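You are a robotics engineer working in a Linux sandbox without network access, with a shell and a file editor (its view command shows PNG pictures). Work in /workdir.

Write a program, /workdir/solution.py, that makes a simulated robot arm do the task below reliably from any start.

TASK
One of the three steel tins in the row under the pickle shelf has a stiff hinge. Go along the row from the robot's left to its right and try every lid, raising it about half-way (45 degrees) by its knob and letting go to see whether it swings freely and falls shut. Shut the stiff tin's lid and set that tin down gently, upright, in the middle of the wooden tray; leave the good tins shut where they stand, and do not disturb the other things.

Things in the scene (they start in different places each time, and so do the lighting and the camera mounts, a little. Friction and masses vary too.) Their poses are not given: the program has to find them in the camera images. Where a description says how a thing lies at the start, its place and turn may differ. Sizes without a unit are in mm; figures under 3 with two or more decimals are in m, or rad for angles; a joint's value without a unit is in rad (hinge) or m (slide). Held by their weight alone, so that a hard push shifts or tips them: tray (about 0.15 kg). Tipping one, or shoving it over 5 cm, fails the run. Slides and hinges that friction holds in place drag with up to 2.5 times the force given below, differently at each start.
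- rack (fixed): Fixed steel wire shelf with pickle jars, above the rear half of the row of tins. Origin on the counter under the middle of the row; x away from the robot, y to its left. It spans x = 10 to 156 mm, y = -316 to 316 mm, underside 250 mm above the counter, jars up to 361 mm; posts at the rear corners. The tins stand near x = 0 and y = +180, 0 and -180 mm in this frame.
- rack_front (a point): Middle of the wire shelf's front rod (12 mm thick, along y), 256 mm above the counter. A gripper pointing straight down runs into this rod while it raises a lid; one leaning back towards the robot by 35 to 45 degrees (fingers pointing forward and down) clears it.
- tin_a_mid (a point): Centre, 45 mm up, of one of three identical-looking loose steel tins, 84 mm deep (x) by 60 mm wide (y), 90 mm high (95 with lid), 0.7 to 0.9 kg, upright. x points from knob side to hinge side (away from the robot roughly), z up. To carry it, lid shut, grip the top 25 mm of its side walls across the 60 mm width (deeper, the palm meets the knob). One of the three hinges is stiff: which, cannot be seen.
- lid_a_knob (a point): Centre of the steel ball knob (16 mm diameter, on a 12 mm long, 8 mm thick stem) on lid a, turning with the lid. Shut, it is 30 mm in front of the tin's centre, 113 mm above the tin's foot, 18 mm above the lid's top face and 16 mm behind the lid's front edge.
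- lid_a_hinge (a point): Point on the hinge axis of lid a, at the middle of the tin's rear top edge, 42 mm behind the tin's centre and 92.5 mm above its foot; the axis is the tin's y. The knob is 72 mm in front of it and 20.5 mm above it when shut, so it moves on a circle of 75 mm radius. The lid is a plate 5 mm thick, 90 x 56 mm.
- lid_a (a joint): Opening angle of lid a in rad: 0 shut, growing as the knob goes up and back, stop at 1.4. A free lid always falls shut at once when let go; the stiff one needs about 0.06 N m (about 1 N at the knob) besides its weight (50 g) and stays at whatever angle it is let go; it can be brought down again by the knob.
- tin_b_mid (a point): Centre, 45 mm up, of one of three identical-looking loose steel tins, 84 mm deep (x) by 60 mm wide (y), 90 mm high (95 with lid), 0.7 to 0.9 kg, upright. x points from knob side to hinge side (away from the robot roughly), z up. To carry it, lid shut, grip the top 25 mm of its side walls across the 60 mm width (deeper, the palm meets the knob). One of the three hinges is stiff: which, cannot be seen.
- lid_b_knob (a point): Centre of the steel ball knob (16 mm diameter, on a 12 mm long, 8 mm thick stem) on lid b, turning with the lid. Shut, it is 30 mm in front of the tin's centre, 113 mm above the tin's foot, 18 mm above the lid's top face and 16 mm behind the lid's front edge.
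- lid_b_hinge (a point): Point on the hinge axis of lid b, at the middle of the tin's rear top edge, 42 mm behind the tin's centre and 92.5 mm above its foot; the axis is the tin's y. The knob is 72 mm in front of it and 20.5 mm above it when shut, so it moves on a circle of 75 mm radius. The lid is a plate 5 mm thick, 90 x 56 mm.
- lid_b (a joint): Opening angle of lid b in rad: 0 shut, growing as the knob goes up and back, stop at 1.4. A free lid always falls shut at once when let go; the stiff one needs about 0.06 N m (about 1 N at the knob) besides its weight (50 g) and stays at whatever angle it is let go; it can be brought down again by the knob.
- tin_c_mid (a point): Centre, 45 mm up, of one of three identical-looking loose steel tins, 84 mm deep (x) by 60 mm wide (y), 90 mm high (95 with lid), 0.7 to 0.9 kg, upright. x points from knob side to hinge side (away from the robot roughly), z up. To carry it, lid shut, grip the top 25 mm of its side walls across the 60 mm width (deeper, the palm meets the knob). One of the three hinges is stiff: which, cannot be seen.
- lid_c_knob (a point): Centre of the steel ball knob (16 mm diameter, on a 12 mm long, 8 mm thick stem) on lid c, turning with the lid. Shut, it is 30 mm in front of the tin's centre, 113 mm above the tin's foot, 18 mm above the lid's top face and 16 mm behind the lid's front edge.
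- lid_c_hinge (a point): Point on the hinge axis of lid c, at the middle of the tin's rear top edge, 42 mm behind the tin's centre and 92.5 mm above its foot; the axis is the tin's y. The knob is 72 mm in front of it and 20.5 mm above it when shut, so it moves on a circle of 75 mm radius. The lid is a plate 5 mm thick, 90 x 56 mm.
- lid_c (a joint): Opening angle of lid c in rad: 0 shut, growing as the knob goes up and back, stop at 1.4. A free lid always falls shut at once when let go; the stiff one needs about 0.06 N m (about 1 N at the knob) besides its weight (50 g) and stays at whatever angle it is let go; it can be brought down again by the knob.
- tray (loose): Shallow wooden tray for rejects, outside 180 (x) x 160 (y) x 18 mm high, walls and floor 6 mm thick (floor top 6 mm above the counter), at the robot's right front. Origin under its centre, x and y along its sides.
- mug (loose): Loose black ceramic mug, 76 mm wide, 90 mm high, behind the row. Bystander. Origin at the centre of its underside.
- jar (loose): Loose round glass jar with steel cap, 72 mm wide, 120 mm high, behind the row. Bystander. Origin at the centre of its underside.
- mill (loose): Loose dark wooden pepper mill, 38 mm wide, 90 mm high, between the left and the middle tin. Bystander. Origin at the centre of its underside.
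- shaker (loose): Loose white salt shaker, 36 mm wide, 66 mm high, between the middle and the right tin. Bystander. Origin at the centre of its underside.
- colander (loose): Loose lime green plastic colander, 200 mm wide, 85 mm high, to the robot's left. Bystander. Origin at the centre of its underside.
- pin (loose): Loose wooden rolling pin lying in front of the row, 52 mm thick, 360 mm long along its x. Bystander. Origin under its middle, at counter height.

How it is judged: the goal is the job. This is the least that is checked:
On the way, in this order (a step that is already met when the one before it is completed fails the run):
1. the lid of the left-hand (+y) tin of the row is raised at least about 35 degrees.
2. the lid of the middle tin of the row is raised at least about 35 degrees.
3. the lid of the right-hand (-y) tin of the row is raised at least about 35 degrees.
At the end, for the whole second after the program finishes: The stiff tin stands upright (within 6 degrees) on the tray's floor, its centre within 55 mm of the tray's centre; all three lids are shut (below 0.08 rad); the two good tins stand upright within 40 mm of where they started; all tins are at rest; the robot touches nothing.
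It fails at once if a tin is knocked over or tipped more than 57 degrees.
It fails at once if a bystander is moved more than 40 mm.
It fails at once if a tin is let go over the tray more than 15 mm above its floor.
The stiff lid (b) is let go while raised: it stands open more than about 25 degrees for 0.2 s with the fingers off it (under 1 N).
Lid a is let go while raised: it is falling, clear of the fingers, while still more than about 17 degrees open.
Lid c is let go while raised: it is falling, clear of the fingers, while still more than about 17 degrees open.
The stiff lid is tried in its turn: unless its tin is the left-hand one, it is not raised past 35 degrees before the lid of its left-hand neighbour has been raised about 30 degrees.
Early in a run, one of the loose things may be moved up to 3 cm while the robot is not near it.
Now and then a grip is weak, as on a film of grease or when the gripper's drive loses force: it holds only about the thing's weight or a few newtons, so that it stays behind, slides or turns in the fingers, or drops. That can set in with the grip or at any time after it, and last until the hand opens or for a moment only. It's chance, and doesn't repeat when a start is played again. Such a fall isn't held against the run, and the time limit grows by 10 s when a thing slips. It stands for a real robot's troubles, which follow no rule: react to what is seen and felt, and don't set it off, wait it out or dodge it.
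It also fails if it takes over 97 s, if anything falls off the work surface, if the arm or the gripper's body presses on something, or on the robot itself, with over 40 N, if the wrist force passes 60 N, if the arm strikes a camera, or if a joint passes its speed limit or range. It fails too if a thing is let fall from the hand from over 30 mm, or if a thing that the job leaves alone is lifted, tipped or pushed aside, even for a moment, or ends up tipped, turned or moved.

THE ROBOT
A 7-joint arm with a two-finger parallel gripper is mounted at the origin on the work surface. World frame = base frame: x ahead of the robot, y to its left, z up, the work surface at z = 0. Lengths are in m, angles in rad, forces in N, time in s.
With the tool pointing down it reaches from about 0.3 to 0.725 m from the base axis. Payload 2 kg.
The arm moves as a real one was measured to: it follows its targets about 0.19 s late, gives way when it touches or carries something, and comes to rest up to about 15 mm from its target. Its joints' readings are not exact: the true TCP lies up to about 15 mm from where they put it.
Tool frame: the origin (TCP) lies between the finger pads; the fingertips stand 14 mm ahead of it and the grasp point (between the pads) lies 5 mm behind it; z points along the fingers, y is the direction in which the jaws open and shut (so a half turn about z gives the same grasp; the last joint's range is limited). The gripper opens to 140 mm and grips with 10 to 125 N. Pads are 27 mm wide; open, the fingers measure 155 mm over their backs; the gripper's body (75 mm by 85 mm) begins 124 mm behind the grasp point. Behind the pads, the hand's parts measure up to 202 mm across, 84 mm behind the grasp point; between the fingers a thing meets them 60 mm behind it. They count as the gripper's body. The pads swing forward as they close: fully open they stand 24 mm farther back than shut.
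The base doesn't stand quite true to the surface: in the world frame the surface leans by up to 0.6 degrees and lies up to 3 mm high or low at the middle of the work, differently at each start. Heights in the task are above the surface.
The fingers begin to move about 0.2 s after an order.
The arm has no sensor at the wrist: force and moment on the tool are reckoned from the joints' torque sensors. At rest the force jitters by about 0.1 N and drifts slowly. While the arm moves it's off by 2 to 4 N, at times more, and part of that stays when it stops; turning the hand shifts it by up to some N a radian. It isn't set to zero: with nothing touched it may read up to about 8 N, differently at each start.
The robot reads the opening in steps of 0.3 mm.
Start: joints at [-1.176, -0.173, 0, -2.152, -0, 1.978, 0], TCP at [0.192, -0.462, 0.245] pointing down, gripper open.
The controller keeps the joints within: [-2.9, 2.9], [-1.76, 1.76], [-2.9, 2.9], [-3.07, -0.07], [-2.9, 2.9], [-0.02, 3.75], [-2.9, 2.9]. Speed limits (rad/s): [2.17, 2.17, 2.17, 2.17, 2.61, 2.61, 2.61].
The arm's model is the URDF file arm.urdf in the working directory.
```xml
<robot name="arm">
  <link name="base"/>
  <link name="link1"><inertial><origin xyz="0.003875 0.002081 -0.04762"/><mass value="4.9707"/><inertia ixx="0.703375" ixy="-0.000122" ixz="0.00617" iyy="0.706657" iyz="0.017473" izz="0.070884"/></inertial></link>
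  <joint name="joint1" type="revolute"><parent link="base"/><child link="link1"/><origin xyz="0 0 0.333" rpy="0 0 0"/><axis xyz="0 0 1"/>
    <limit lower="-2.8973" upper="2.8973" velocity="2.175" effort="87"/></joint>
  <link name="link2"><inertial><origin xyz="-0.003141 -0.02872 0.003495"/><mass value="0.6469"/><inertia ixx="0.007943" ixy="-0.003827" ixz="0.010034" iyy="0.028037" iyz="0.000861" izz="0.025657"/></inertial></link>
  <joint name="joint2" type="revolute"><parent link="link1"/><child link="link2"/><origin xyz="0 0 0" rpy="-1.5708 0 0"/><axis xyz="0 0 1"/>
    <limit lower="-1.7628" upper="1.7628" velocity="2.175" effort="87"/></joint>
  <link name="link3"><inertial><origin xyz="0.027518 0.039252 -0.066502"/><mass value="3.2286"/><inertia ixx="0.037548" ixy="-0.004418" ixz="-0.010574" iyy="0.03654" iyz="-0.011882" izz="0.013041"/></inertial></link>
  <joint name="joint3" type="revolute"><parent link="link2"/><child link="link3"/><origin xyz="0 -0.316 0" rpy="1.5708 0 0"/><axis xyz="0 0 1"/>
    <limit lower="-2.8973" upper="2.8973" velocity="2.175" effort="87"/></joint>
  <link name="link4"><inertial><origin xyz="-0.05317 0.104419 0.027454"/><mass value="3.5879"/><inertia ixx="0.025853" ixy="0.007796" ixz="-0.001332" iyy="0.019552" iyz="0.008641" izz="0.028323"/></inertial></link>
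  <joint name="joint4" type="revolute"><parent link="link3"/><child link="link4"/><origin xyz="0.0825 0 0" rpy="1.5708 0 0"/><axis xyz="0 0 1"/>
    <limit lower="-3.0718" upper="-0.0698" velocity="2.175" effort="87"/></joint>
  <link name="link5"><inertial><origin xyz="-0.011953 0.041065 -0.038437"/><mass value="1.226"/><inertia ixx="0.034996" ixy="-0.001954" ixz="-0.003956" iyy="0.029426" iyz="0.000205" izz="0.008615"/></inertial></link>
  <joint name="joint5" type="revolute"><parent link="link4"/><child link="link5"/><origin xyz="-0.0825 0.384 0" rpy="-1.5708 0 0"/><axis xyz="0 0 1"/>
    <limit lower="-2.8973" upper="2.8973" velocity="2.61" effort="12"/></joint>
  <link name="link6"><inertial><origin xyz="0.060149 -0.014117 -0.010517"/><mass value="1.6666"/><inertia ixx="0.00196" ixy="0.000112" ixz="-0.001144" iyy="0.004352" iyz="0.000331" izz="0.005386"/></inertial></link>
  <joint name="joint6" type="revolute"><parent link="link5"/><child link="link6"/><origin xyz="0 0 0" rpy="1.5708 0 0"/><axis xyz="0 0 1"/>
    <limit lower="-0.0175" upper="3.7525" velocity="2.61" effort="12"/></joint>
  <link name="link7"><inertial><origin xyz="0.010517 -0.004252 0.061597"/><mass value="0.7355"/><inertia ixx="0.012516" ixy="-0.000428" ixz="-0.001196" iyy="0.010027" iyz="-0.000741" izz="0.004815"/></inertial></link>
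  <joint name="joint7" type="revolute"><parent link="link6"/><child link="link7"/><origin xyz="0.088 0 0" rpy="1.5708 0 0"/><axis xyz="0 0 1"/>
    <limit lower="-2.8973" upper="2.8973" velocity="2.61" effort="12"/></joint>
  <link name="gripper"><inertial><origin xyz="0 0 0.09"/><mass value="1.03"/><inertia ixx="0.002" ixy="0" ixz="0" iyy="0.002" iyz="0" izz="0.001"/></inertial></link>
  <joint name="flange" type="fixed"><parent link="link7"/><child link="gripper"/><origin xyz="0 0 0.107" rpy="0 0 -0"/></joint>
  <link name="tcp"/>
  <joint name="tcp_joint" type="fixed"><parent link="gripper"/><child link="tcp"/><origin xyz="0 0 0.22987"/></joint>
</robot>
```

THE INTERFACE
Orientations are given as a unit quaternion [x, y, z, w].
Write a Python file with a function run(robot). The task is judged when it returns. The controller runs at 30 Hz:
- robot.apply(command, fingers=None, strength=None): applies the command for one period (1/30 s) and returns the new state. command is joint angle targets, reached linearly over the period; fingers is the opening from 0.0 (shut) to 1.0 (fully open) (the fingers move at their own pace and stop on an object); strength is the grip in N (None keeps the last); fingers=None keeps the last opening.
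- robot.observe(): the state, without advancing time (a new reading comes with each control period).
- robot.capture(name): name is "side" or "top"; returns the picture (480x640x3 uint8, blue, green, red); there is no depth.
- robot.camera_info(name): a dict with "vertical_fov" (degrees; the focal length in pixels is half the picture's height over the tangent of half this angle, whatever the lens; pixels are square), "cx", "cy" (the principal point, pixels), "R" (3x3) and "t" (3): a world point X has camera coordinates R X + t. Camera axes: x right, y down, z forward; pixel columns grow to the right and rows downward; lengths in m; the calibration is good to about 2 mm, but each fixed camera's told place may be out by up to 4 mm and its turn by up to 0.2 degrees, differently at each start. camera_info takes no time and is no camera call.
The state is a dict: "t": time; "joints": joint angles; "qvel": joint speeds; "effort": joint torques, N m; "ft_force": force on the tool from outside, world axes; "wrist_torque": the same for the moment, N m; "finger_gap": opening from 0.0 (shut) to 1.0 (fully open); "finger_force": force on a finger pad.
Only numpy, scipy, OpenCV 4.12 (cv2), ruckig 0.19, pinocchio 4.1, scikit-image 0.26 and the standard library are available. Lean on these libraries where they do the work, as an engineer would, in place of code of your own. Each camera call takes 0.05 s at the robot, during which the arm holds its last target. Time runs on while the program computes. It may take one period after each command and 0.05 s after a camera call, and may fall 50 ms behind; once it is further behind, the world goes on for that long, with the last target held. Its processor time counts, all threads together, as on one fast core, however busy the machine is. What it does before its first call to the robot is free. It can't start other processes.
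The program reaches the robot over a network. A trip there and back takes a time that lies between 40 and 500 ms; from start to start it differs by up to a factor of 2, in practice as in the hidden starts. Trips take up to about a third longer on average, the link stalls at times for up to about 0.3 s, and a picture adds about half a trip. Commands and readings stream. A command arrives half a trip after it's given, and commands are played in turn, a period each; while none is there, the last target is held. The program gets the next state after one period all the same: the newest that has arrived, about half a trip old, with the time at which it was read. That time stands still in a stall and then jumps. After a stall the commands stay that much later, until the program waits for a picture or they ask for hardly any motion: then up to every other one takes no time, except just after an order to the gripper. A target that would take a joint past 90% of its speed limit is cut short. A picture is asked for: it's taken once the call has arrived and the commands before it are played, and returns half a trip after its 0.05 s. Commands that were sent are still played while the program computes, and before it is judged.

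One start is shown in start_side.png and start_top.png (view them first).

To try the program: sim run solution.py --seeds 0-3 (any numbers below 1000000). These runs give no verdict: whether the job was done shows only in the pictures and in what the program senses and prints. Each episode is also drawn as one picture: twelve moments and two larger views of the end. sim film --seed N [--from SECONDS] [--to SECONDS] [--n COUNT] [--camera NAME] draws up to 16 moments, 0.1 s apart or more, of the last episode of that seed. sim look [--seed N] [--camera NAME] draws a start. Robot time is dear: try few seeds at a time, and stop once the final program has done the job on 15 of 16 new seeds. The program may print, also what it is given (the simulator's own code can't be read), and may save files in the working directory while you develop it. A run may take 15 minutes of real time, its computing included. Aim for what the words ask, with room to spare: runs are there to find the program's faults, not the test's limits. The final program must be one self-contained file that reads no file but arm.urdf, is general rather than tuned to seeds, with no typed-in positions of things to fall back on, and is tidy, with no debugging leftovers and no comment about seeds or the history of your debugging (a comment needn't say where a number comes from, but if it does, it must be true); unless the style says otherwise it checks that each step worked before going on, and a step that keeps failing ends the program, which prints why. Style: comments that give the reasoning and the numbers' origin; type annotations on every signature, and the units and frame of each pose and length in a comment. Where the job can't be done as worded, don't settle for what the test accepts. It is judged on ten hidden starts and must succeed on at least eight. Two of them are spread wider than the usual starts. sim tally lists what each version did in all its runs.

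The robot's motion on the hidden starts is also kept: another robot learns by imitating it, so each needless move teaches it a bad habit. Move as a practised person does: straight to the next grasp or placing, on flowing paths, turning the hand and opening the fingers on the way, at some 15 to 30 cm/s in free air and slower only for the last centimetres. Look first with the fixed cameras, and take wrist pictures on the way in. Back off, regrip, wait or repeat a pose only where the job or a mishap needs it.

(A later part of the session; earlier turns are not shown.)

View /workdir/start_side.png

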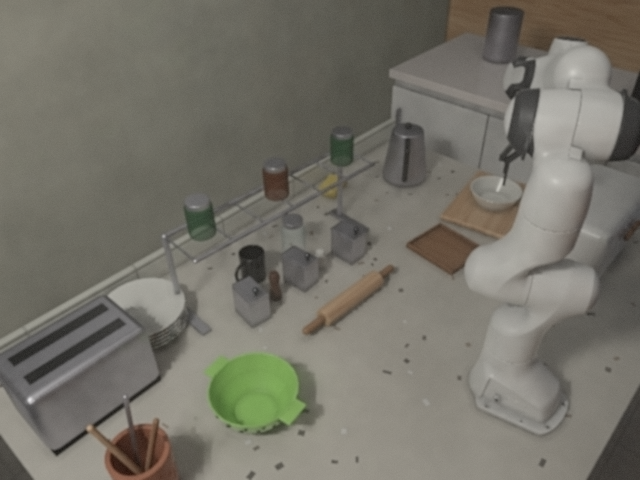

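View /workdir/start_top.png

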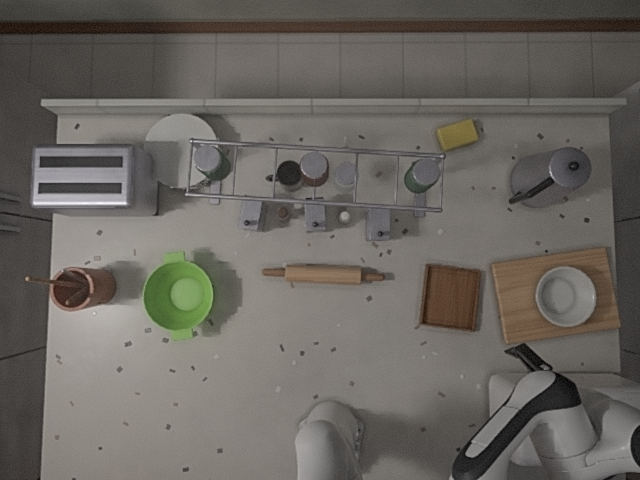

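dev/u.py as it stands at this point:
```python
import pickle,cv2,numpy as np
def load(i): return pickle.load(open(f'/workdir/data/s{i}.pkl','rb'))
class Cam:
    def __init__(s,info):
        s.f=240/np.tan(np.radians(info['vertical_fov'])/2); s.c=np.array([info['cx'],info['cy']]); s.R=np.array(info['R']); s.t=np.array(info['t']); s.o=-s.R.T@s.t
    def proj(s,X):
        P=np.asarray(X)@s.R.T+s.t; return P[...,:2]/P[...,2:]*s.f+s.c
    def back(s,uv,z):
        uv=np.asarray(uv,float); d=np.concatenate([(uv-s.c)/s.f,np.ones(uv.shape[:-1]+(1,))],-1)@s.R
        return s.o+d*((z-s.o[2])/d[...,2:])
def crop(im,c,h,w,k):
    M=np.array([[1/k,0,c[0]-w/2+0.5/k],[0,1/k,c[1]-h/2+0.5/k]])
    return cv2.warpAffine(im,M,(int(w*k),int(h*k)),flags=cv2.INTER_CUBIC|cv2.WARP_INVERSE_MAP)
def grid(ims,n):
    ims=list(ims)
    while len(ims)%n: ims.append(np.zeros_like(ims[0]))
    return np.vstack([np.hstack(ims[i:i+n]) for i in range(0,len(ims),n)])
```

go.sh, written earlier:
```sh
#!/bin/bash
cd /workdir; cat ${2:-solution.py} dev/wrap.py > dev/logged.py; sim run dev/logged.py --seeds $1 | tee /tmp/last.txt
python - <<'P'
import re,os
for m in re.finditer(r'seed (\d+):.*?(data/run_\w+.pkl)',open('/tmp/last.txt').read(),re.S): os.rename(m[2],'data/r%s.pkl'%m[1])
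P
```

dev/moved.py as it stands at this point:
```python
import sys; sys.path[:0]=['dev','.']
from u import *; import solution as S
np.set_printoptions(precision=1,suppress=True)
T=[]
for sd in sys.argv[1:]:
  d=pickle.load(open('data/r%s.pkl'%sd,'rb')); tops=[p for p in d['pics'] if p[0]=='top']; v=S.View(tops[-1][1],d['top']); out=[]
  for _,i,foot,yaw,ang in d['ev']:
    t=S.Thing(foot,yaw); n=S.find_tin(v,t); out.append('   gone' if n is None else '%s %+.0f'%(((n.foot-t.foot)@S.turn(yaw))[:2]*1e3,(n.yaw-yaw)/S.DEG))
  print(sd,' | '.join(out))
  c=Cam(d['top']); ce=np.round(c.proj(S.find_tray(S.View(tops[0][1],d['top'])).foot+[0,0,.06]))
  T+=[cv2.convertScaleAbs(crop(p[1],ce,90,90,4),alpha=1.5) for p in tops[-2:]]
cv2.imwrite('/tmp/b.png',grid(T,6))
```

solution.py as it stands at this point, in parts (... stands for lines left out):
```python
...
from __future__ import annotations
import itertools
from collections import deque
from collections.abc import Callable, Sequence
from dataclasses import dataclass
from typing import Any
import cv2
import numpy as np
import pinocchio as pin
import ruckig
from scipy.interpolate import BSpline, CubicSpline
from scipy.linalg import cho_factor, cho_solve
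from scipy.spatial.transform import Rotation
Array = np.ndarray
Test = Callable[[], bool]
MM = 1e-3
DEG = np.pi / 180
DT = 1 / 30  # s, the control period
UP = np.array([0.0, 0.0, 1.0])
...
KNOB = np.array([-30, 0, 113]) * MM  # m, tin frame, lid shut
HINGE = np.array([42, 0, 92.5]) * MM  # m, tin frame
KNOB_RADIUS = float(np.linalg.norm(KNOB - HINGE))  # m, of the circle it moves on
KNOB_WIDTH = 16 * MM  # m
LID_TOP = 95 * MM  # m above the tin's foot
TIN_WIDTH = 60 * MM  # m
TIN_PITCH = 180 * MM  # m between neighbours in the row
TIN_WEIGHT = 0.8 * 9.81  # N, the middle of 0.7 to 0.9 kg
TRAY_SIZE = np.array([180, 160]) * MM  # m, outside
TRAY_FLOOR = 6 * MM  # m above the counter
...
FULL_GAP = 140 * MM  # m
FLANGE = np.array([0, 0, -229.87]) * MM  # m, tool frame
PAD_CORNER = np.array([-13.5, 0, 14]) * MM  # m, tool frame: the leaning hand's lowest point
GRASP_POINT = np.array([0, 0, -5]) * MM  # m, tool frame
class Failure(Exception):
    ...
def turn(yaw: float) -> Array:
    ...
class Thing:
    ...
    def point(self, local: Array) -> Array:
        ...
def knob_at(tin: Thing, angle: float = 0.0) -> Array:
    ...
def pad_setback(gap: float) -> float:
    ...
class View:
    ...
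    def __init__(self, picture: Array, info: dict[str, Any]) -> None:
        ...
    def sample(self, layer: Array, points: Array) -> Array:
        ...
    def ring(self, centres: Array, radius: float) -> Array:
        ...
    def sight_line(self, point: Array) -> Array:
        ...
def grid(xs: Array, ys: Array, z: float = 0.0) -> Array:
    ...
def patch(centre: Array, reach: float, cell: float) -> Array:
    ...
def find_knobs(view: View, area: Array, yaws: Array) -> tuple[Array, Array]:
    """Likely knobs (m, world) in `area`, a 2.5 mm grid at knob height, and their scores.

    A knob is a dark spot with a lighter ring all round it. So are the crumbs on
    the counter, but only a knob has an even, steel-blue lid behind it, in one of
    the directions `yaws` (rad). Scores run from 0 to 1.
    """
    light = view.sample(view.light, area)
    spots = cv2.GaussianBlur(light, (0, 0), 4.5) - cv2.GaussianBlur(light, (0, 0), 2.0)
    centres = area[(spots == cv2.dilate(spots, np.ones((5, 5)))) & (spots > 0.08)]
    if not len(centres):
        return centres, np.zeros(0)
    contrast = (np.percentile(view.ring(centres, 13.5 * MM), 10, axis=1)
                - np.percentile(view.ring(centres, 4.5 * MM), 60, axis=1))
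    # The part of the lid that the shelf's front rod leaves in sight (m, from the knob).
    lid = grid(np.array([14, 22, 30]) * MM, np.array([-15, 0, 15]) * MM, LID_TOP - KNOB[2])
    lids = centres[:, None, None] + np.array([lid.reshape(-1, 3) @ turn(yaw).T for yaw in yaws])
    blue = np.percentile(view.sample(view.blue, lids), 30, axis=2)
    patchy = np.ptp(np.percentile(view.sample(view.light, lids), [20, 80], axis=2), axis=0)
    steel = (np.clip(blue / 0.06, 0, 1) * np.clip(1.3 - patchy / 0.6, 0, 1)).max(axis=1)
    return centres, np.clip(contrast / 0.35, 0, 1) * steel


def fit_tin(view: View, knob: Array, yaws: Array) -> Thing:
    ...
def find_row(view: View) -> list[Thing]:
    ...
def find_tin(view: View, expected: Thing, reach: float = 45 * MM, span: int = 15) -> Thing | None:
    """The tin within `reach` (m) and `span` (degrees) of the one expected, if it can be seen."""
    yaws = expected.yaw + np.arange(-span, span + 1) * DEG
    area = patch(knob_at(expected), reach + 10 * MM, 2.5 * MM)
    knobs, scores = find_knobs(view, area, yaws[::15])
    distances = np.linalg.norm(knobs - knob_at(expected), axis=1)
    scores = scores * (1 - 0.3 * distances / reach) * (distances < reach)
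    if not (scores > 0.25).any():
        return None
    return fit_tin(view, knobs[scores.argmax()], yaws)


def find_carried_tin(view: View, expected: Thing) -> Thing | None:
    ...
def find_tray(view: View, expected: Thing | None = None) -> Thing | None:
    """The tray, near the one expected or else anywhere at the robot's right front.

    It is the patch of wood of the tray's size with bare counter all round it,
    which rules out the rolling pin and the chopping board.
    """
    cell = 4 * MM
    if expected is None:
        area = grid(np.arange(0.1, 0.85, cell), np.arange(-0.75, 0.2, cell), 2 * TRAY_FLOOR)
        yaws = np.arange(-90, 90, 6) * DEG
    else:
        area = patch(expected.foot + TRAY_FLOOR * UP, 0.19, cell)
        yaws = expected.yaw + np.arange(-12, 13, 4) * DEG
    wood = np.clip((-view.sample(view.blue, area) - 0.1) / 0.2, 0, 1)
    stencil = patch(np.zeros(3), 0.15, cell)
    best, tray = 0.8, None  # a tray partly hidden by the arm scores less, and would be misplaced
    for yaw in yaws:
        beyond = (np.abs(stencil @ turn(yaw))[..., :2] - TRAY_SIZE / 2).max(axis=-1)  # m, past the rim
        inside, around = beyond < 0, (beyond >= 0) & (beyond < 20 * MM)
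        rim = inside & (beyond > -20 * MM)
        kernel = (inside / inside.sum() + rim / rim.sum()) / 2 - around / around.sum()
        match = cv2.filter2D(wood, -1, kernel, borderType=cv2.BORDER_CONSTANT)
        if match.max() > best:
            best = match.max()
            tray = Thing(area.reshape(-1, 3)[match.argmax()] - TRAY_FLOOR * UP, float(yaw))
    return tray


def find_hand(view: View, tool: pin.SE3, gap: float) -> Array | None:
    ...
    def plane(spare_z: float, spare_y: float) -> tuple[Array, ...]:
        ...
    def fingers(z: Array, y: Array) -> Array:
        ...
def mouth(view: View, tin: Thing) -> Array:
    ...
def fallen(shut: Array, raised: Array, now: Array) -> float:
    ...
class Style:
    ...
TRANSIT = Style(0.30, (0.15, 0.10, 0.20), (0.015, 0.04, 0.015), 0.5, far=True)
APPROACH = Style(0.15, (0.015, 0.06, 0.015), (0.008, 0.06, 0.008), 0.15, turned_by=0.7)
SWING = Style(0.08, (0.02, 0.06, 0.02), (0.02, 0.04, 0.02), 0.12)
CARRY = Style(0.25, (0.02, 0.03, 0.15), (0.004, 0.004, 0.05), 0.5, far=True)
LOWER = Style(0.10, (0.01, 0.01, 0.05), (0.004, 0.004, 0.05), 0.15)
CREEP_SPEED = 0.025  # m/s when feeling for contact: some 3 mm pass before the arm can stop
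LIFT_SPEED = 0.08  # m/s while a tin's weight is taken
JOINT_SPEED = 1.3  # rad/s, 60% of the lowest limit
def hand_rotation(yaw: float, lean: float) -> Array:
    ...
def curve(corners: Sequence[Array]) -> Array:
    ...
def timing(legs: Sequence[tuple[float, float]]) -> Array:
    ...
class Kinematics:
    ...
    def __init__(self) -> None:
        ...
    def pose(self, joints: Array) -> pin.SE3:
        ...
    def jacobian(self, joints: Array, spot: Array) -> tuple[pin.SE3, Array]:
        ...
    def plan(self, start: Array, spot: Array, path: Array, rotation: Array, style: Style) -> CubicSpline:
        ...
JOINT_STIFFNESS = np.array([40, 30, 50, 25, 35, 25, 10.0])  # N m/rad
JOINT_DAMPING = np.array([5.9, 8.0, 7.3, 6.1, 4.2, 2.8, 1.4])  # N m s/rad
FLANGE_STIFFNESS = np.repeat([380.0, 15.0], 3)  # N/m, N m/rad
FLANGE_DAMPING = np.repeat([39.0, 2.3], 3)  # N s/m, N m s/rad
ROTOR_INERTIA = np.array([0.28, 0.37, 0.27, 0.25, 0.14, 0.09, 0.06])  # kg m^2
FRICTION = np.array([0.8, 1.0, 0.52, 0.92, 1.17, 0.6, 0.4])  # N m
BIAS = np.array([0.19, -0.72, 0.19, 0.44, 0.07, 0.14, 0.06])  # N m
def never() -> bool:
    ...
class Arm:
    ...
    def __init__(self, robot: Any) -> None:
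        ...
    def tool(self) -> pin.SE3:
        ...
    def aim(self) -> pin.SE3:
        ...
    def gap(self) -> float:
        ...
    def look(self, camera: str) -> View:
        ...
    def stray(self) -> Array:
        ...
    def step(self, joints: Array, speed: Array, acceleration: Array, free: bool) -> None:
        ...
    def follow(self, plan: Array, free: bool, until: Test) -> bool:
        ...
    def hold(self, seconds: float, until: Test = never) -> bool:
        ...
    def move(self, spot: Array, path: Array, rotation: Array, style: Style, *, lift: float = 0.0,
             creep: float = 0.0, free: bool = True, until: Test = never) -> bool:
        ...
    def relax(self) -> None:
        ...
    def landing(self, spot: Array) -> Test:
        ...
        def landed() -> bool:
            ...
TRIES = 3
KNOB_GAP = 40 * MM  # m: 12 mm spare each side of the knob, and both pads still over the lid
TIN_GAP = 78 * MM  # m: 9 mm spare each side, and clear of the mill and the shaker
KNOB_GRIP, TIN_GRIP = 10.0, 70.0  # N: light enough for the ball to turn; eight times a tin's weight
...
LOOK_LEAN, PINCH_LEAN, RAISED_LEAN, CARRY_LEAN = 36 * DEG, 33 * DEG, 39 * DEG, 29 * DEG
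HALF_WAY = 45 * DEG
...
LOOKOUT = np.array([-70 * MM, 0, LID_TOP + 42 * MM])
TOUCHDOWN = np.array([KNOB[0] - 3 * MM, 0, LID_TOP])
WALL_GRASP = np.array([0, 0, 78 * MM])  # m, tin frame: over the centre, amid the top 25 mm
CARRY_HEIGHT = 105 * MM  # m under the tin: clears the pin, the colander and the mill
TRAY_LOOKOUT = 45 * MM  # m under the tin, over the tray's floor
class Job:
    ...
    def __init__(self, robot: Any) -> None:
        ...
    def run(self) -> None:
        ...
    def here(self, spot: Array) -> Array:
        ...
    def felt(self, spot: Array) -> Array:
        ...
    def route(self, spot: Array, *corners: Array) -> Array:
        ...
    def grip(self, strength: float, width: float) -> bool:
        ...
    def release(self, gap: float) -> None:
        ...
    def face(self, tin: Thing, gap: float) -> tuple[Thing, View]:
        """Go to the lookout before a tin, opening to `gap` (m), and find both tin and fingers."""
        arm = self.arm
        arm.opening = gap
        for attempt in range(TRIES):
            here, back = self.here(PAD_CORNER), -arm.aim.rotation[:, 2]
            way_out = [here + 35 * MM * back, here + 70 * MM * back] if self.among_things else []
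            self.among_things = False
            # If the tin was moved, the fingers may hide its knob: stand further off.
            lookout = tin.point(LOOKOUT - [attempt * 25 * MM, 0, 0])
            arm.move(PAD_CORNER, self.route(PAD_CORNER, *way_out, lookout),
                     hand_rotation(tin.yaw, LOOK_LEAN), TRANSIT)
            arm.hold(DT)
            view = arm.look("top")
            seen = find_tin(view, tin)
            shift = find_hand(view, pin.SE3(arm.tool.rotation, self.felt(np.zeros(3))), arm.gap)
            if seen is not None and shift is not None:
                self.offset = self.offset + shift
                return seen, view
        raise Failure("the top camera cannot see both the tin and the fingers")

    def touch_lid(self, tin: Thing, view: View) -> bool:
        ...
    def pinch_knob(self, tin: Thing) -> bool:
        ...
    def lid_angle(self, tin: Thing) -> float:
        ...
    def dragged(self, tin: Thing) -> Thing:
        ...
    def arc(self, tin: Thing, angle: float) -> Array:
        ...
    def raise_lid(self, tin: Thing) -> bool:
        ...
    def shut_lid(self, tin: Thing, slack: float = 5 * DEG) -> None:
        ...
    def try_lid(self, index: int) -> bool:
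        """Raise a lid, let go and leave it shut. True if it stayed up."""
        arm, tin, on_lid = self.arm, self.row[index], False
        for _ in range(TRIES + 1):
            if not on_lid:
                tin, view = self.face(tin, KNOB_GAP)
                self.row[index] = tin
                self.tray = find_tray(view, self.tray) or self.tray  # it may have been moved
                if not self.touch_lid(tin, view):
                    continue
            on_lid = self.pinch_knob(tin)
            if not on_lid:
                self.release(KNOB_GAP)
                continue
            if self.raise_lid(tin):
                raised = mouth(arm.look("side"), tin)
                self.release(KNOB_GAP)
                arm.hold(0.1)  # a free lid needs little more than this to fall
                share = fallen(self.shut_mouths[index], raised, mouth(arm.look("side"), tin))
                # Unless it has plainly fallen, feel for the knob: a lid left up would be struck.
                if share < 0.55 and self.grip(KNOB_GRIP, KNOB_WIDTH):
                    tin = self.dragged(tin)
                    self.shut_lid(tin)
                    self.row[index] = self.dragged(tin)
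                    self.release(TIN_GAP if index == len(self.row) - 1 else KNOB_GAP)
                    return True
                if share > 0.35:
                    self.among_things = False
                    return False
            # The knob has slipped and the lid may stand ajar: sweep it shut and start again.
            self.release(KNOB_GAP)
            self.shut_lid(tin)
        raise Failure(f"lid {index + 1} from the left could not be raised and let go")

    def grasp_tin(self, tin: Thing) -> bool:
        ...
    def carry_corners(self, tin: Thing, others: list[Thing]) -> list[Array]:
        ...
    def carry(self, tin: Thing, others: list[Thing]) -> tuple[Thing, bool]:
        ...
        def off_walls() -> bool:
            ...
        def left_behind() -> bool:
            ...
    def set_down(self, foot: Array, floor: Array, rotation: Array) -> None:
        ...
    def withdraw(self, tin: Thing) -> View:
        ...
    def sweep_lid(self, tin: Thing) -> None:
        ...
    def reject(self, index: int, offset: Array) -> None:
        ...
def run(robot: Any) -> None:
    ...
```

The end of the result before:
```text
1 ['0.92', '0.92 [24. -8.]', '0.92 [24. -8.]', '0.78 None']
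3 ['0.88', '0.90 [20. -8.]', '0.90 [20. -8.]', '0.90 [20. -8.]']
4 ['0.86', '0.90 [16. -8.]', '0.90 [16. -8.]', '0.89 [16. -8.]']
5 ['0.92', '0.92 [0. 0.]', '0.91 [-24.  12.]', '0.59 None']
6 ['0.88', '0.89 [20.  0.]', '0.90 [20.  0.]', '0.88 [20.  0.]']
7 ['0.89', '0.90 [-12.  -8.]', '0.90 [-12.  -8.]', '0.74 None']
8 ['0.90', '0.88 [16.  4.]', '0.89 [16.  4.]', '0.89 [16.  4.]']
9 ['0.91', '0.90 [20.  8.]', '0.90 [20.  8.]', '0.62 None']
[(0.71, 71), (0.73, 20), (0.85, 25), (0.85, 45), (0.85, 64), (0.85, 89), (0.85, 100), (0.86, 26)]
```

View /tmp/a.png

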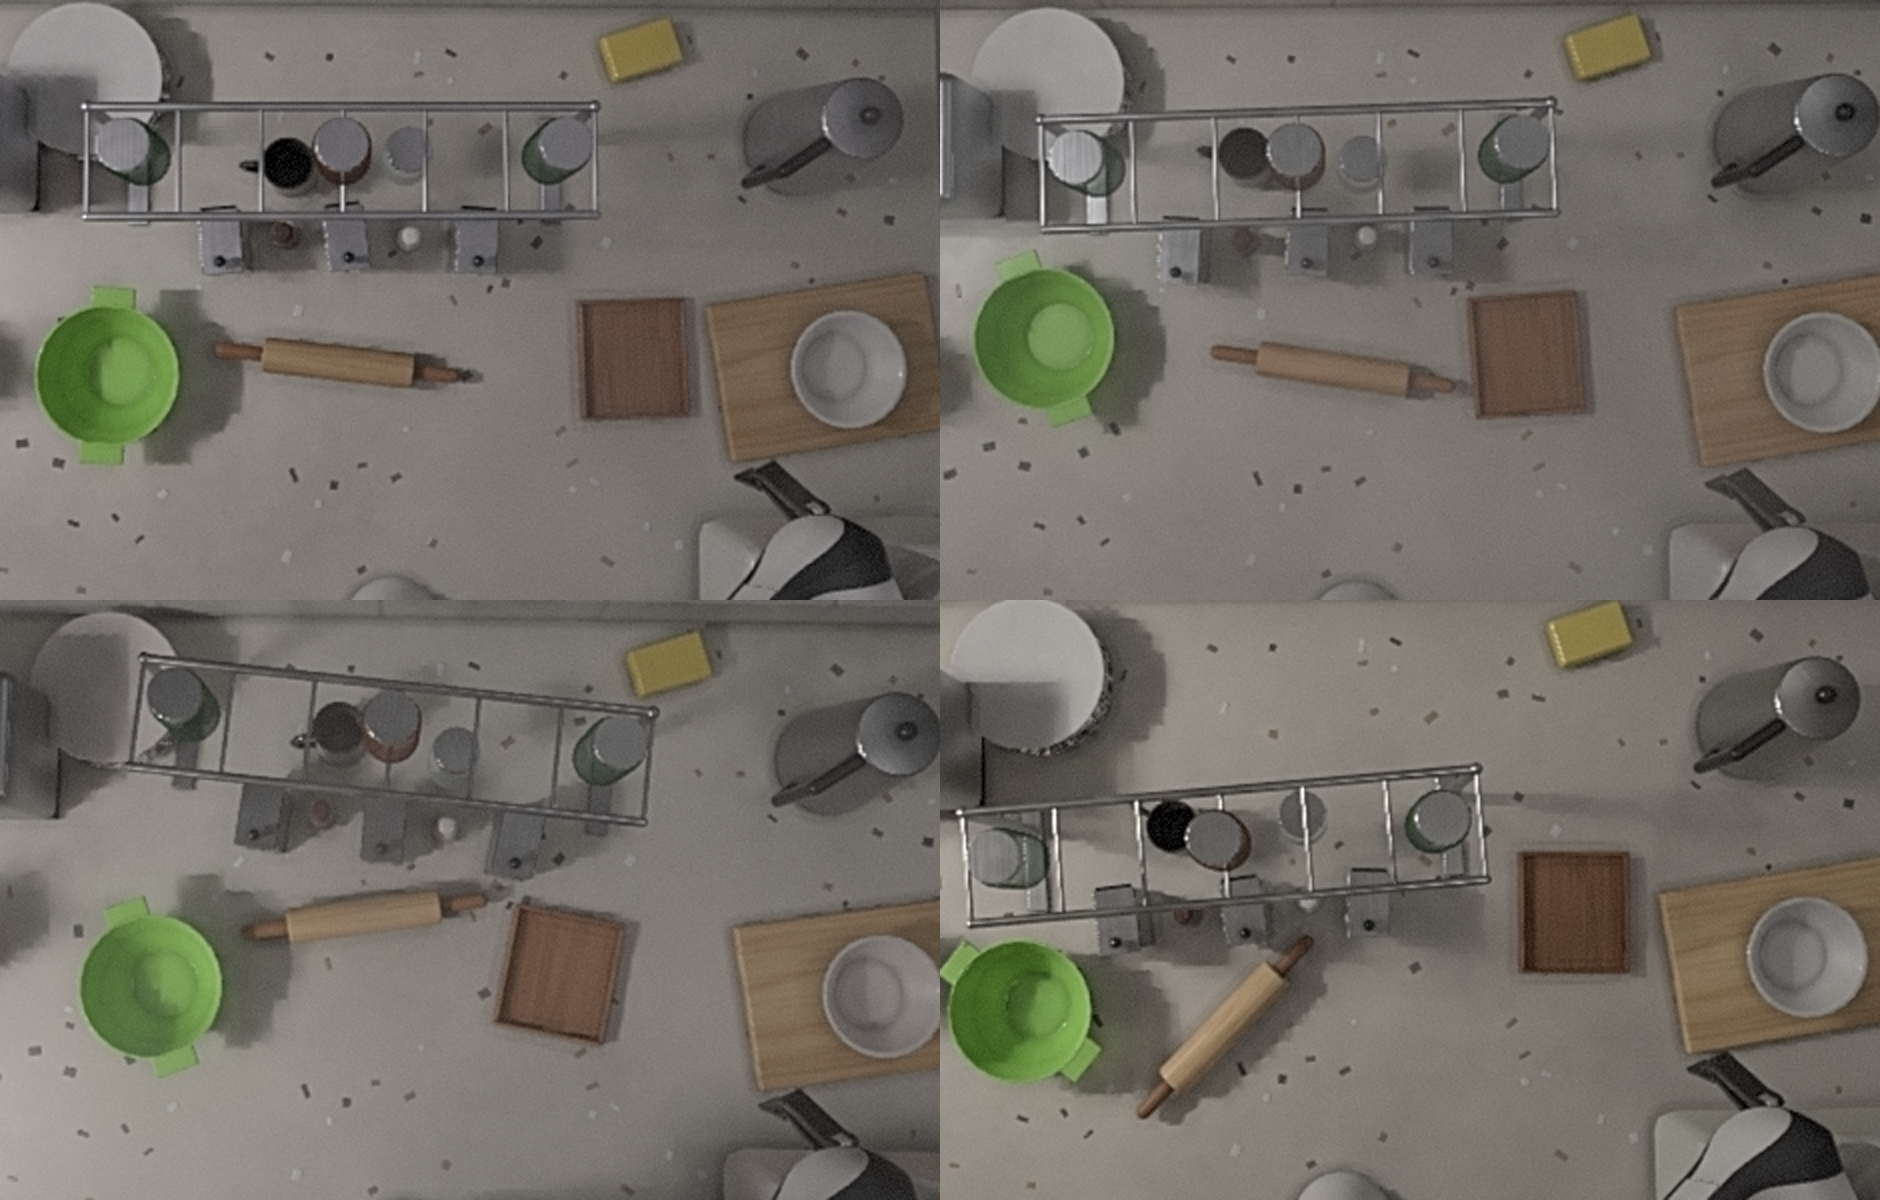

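```bash
cd /workdir; python - <<'E'
s=open('solution.py').read()
def rep(a,b):
    global s
    assert s.count(a)==1,(s.count(a),a); s=s.replace(a,b)
rep("np.clip((-view.sample(view.blue, area) - 0.1) / 0.2, 0, 1)","np.clip((-view.sample(view.blue, area) - 0.08) / 0.12, 0, 1)")
rep("    best, tray = 0.8, None  # a tray partly hidden by the arm scores less, and would be misplaced\n","    # A whole tray scores about 0.9. One partly hidden by the arm would be misplaced,\n    # so a poor match does not replace an earlier sighting.\n    best, tray = 0.6 if expected is None else 0.8, None\n")
rep("(spots > 0.08)","(spots > 0.05)"); rep("np.clip(contrast / 0.35, 0, 1)","np.clip(contrast / 0.3, 0, 1)"); rep("(scores > 0.25)","(scores > 0.18)")
rep("                self.tray = find_tray(view, self.tray) or self.tray  # it may have been moved\n","")
rep("""                self.offset = self.offset + shift
""","""                self.offset = self.offset + shift
                self.tray = find_tray(view, self.tray) or self.tray  # it too may have been moved
""")
rep("""                tin, view = self.face(tin, KNOB_GAP)
""","""                seen, view = self.face(tin, KNOB_GAP)
                # If the tin has not moved, its yaw was better seen with no hand in the picture.
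                unmoved = np.linalg.norm(knob_at(seen) - knob_at(tin)) < 2 * MM
                tin = Thing(knob_at(seen) - turn(tin.yaw) @ KNOB, tin.yaw) if unmoved else seen
""")
open('solution.py','w').write(s)
E
python - <<'E'
import sys; sys.path[:0]=['dev','.']
from u import *; import solution as S
np.set_printoptions(precision=0,suppress=True,linewidth=200)
f2=cv2.filter2D; M=[]
def spy(*a,**k): r=f2(*a,**k); M.append(r.max()); return r
cv2.filter2D=spy
for sd in (1,3,4,5,6,7,8,9):
    d=pickle.load(open('data/r%s.pkl'%sd,'rb')); tops=[p for p in d['pics'] if p[0]=='top']; M.clear(); tr=S.find_tray(S.View(tops[0][1],d['top'])); o=['%.2f'%max(M)]
    for p in tops[1:4]:
        M.clear(); r=S.find_tray(S.View(p[1],d['top']),tr); o.append('%.2f %s'%(max(M),r and (r.foot-tr.foot)[:2]*1e3))
    print(sd,o)
info=load(0)['top_info']; sc=[];ks=[];mg=[]
for sd in range(18,111):
    v=S.View(cv2.imread('data/looks/%d.png'%sd),info); M.clear(); S.find_tray(v); sc.append((round(float(max(M)),2),sd))
    for t in S.find_row(v):
        k,s=S.find_knobs(v,S.patch(S.knob_at(t),.055,.0025),t.yaw+np.radians([-15,0,15])); dd=np.linalg.norm(k-S.knob_at(t),axis=1); a=s[dd<.005].max(); b=s[dd>.008].max(initial=0)
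        ks.append((round(float(a),2),sd)); mg.append((round(float(b/a),2),sd))
print(sorted(sc)[:8]); print(sorted(ks)[:8]); print(sorted(mg)[-8:])
E
for s in 79 103 97 71; do dev/go.sh $s; done; python dev/moved.py 79 103 97 71
```

```text
1 ['0.89', '0.90 [24. -8.]', '0.90 [24. -8.]', '0.78 None']
3 ['0.89', '0.90 [20. -8.]', '0.90 [20. -8.]', '0.90 [20. -8.]']
4 ['0.83', '0.86 [16. -8.]', '0.87 [16. -8.]', '0.86 [16. -8.]']
5 ['0.89', '0.89 [0. 0.]', '0.88 [-24.  12.]', '0.62 None']
6 ['0.84', '0.86 [20.  0.]', '0.87 [20.  0.]', '0.85 [24. -4.]']
7 ['0.89', '0.91 [-12.  -4.]', '0.91 [-12.  -4.]', '0.77 None']
8 ['0.84', '0.84 [16.  4.]', '0.85 [16.  4.]', '0.85 [16.  4.]']
9 ['0.87', '0.87 [20.  8.]', '0.87 [20.  8.]', '0.64 None']
seed 79: ran (33.91 s, 0.18 s of it while the program computed)
  peaks (forces smoothed over 0.04 s; joint_speed as a share of its limit): {'wrist_N': 9.84, 'joint_speed': 0.44}
  printed:
      0.3 row [[613.0, 213.0, -8], [596.0, 41.0, -3], [579.0, -145.0, -11]] tray [ 396. -222.] -12
      3.9 tin (array([-0.4, -1.7]), 0.0)
      3.9 hand [-10.4  -0.4]
      5.5 touch True [-10.2  -0.   -2. ] [0.2 0.  0. ]
      6.0 pinch True [-3.1  0.6  1.5] 14.2 12.0
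      7.4 raise True 44.0 [-1.2 -0.4]
      8.3 fallen 0.85  ab 0.412 bc 0.355 ac 0.064
      9.9 tin (array([-0. , -0.2]), -1.0)
      9.9 hand [1.6 1.4]
     11.2 touch True [-8.4  1.3 -2.9] [-0.1  0.2  0. ]
     11.7 pinch True [-3.4  0.5  2.5] 14.2 12.0
     13.6 raise True 44.8 [-0.3 -0.5]
     14.5 fallen 0.07  ab 0.309 bc 0.025 ac 0.313
     16.5 shut -0.1
     18.6 tin (array([ 0. , -0.1]), 0.0)
     18.6 hand [0.6 2.9]
     19.9 touch True [-7.8  4.1 -3.9] [-0.3  0.1  0. ]
     20.5 pinch True [-2.6  0.4  2.8] 14.2 11.8
     21.8 raise True 44.1 [-1.7 -0.6]
     22.7 fallen 0.80  ab 0.184 bc 0.158 ac 0.040
     24.3 tin (array([2.4, 0.4]), -3.0)
     24.3 hand [-0.8  0.6]
     26.2 grasp True 57.8 75.1
     29.3 carried [6.6 6.8]
     31.1 carry True [0. 0. 0.] [-2.6  8.7 -2.9]
     32.5 tin (array([1.3, 0.8]), np.float64(0.0))
    The stiff tin is shut and stands in the tray.
    data/run_d712ca.pkl
seed 79 drawn, picture: /workdir/pics/film_31_79.png
1 run
seed 103: ran (35.19 s, 0.11 s of it while the program computed)
  peaks (forces smoothed over 0.04 s; joint_speed as a share of its limit): {'wrist_N': 9.61, 'joint_speed': 0.5}
  printed:
      0.2 row [[446.0, 317.0, 6], [456.0, 135.0, -4], [464.0, -33.0, -2]] tray [ 448. -338.] 0
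      3.9 tin (array([ 0., -1.]), 0.0)
      3.9 hand [-5.8 -0.3]
      5.4 touch True [-5.8 -0.2 -0.8] [ 0.4 -0.1  0. ]
      5.9 pinch True [-3.5 -0.   1.5] 14.2 12.0
      7.3 raise True 44.2 [-1.1 -2.1]
      8.0 fallen 0.88  ab 0.580 bc 0.537 ac 0.074
      9.5 tin (array([ 0.4, -0.1]), 0.0)
      9.5 hand [-1.4  3.4]
     10.8 touch True [-7.3  3.3 -1. ] [ 0.  -0.1  0. ]
     11.3 pinch True [-4.1  0.3  1.5] 14.2 12.0
     13.0 raise True 44.9 [-0.7 -1.4]
     13.8 fallen 0.06  ab 0.555 bc 0.036 ac 0.575
     15.6 shut -0.2
     17.9 tin (array([0. , 0.4]), 0.0)
     17.9 hand [-1.6  7.4]
     19.5 touch True [-8.9 10.6 -2. ] [0.  0.9 0. ]
     20.2 pinch True [-5.2 -0.5  2. ] 14.2 12.1
     21.7 raise True 43.9 [-2.7 -0.4]
     22.6 fallen 0.88  ab 0.544 bc 0.494 ac 0.065
     24.2 tin (array([3.4, 4.8]), 3.0)
     24.2 hand [-1.6  0.4]
     26.7 grasp True 59.1 72.3
     30.6 carried [ 9.6 22.4]
     32.5 carry True [0. 0. 0.] [ 0.7 26.  -1. ]
     33.9 tin (array([ 3.5, -3.3]), np.float64(5.0))
    The stiff tin is shut and stands in the tray.
    data/run_24e676.pkl
seed 103 drawn, picture: /workdir/pics/film_32_103.png
1 run
seed 97: ran (35.9 s, 0.12 s of it while the program computed)
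  peaks (forces smoothed over 0.04 s; joint_speed as a share of its limit): {'wrist_N': 10.3, 'joint_speed': 0.5}
  printed:
      0.3 row [[568.0, 247.0, -1], [588.0, 67.0, -1], [606.0, -111.0, 12]] tray [ 568. -374.] -6
      3.8 tin (array([-0. , -1.5]), -2.0)
      3.8 hand [-8.5 -2.4]
      5.2 touch True [-8.2 -1.5 -5.6] [ 0.2 -0.1  0. ]
      5.7 pinch True [-3.2  0.3  1.3] 14.2 12.0
      7.5 raise True 44.6 [ 1.1 -1.9]
      8.3 fallen 0.10  ab 0.155 bc 0.017 ac 0.156
     10.2 shut -0.1
     12.2 tin (array([ 0.4, -0.9]), -1.0)
     12.2 hand [1.6 0.9]
     13.6 touch True [-6.5 -0.6 -6.2] [-0.2 -0.   0. ]
     14.1 pinch True [-3.2  0.4  2.4] 14.2 12.1
     15.4 raise True 44.4 [-1.9 -1.2]
     16.2 fallen 0.72  ab 0.155 bc 0.136 ac 0.052
     18.5 tin (array([ 0.6, -3.6]), -6.0)
     18.5 hand [-0.5  9.5]
     19.9 touch True [-7.   9.  -5.6] [-0. -0.  0.]
     20.4 pinch True [-3.8 -0.7  1.6] 14.2 12.1
     21.7 raise True 44.0 [-1.3  0.5]
     22.5 fallen 0.65  ab 0.100 bc 0.117 ac 0.063
     25.1 tin (array([ 1.2, -0.8]), -3.0)
     25.1 hand [-0.7  0.2]
     27.0 grasp True 57.8 75.7
     31.4 carried [ 8.4 13.2]
     33.2 carry True [0. 0. 0.] [-0.5 11.9 -5.6]
     34.6 tin (array([-0.3,  1.6]), np.float64(0.0))
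    The stiff tin is shut and stands in the tray.
    data/run_dcc3ee.pkl
seed 97 drawn, picture: /workdir/pics/film_33_97.png
1 run
seed 71: ran (30.92 s, 0.12 s of it while the program computed)
  peaks (forces smoothed over 0.04 s; joint_speed as a share of its limit): {'wrist_N': 9.44, 'joint_speed': 0.5}
  printed:
      0.3 row [[553.0, 248.0, -3], [564.0, 68.0, -5], [564.0, -104.0, -2]] tray [ 400. -254.] 6
      3.9 tin (array([-0.,  0.]), 0.0)
      3.9 hand [-8.8 -3.1]
      5.5 touch True [-8.8 -3.1  0.2] [ 0.2 -0.1  0. ]
      6.0 pinch True [-3.3  0.1  1.3] 14.2 11.9
      7.3 raise True 44.0 [-1.2 -1.1]
      8.2 fallen 0.87  ab 0.342 bc 0.310 ac 0.046
      9.7 tin (array([0. , 0.3]), 0.0)
      9.7 hand [0.3 3. ]
     11.0 touch True [-8.5 -0.1 -1.2] [-0.3  0.   0. ]
     11.5 pinch True [-3.1  0.1  2.1] 14.2 11.9
     12.8 raise True 44.2 [-2.   0.3]
     13.6 fallen 0.92  ab 0.384 bc 0.360 ac 0.032
     15.5 tin (array([-0.4, -0.5]), 0.0)
     15.5 hand [-1.9  8.2]
     16.8 touch True [-10.3   7.8  -3.6] [0.2 0.3 0. ]
     17.3 pinch True [-4.  -0.9  1.3] 14.2 12.0
     18.9 raise True 44.8 [-1.   1.3]
     19.8 fallen 0.04  ab 0.333 bc 0.014 ac 0.335
     21.6 shut 0.0
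     23.7 grasp True 58.1 74.5
     26.2 carried [10.7  8.4]
     28.2 carry True [0. 0. 0.] [ 0.4 16.2 -3.6]
     29.6 tin (array([ 4.1, -3.8]), np.float64(4.0))
    The stiff tin is shut and stands in the tray.
    data/run_d5f0f8.pkl
seed 71 drawn, picture: /workdir/pics/film_34_71.png
1 run
79 [1.1 0.4] -1 |    gone | [1.  0.4] -2
103 [0.3 1.5] -4 |    gone | [1.2 1.2] +0
97    gone | [-0.8  0.5] -2 | [0.3 1.7] +1
71 [1.1 0.5] -3 | [0.7 0.2] -1 |    gone
Traceback (most recent call last):
  File "<stdin>", line 16, in <module>
ValueError: zero-size array to reduction operation maximum which has no identity
```

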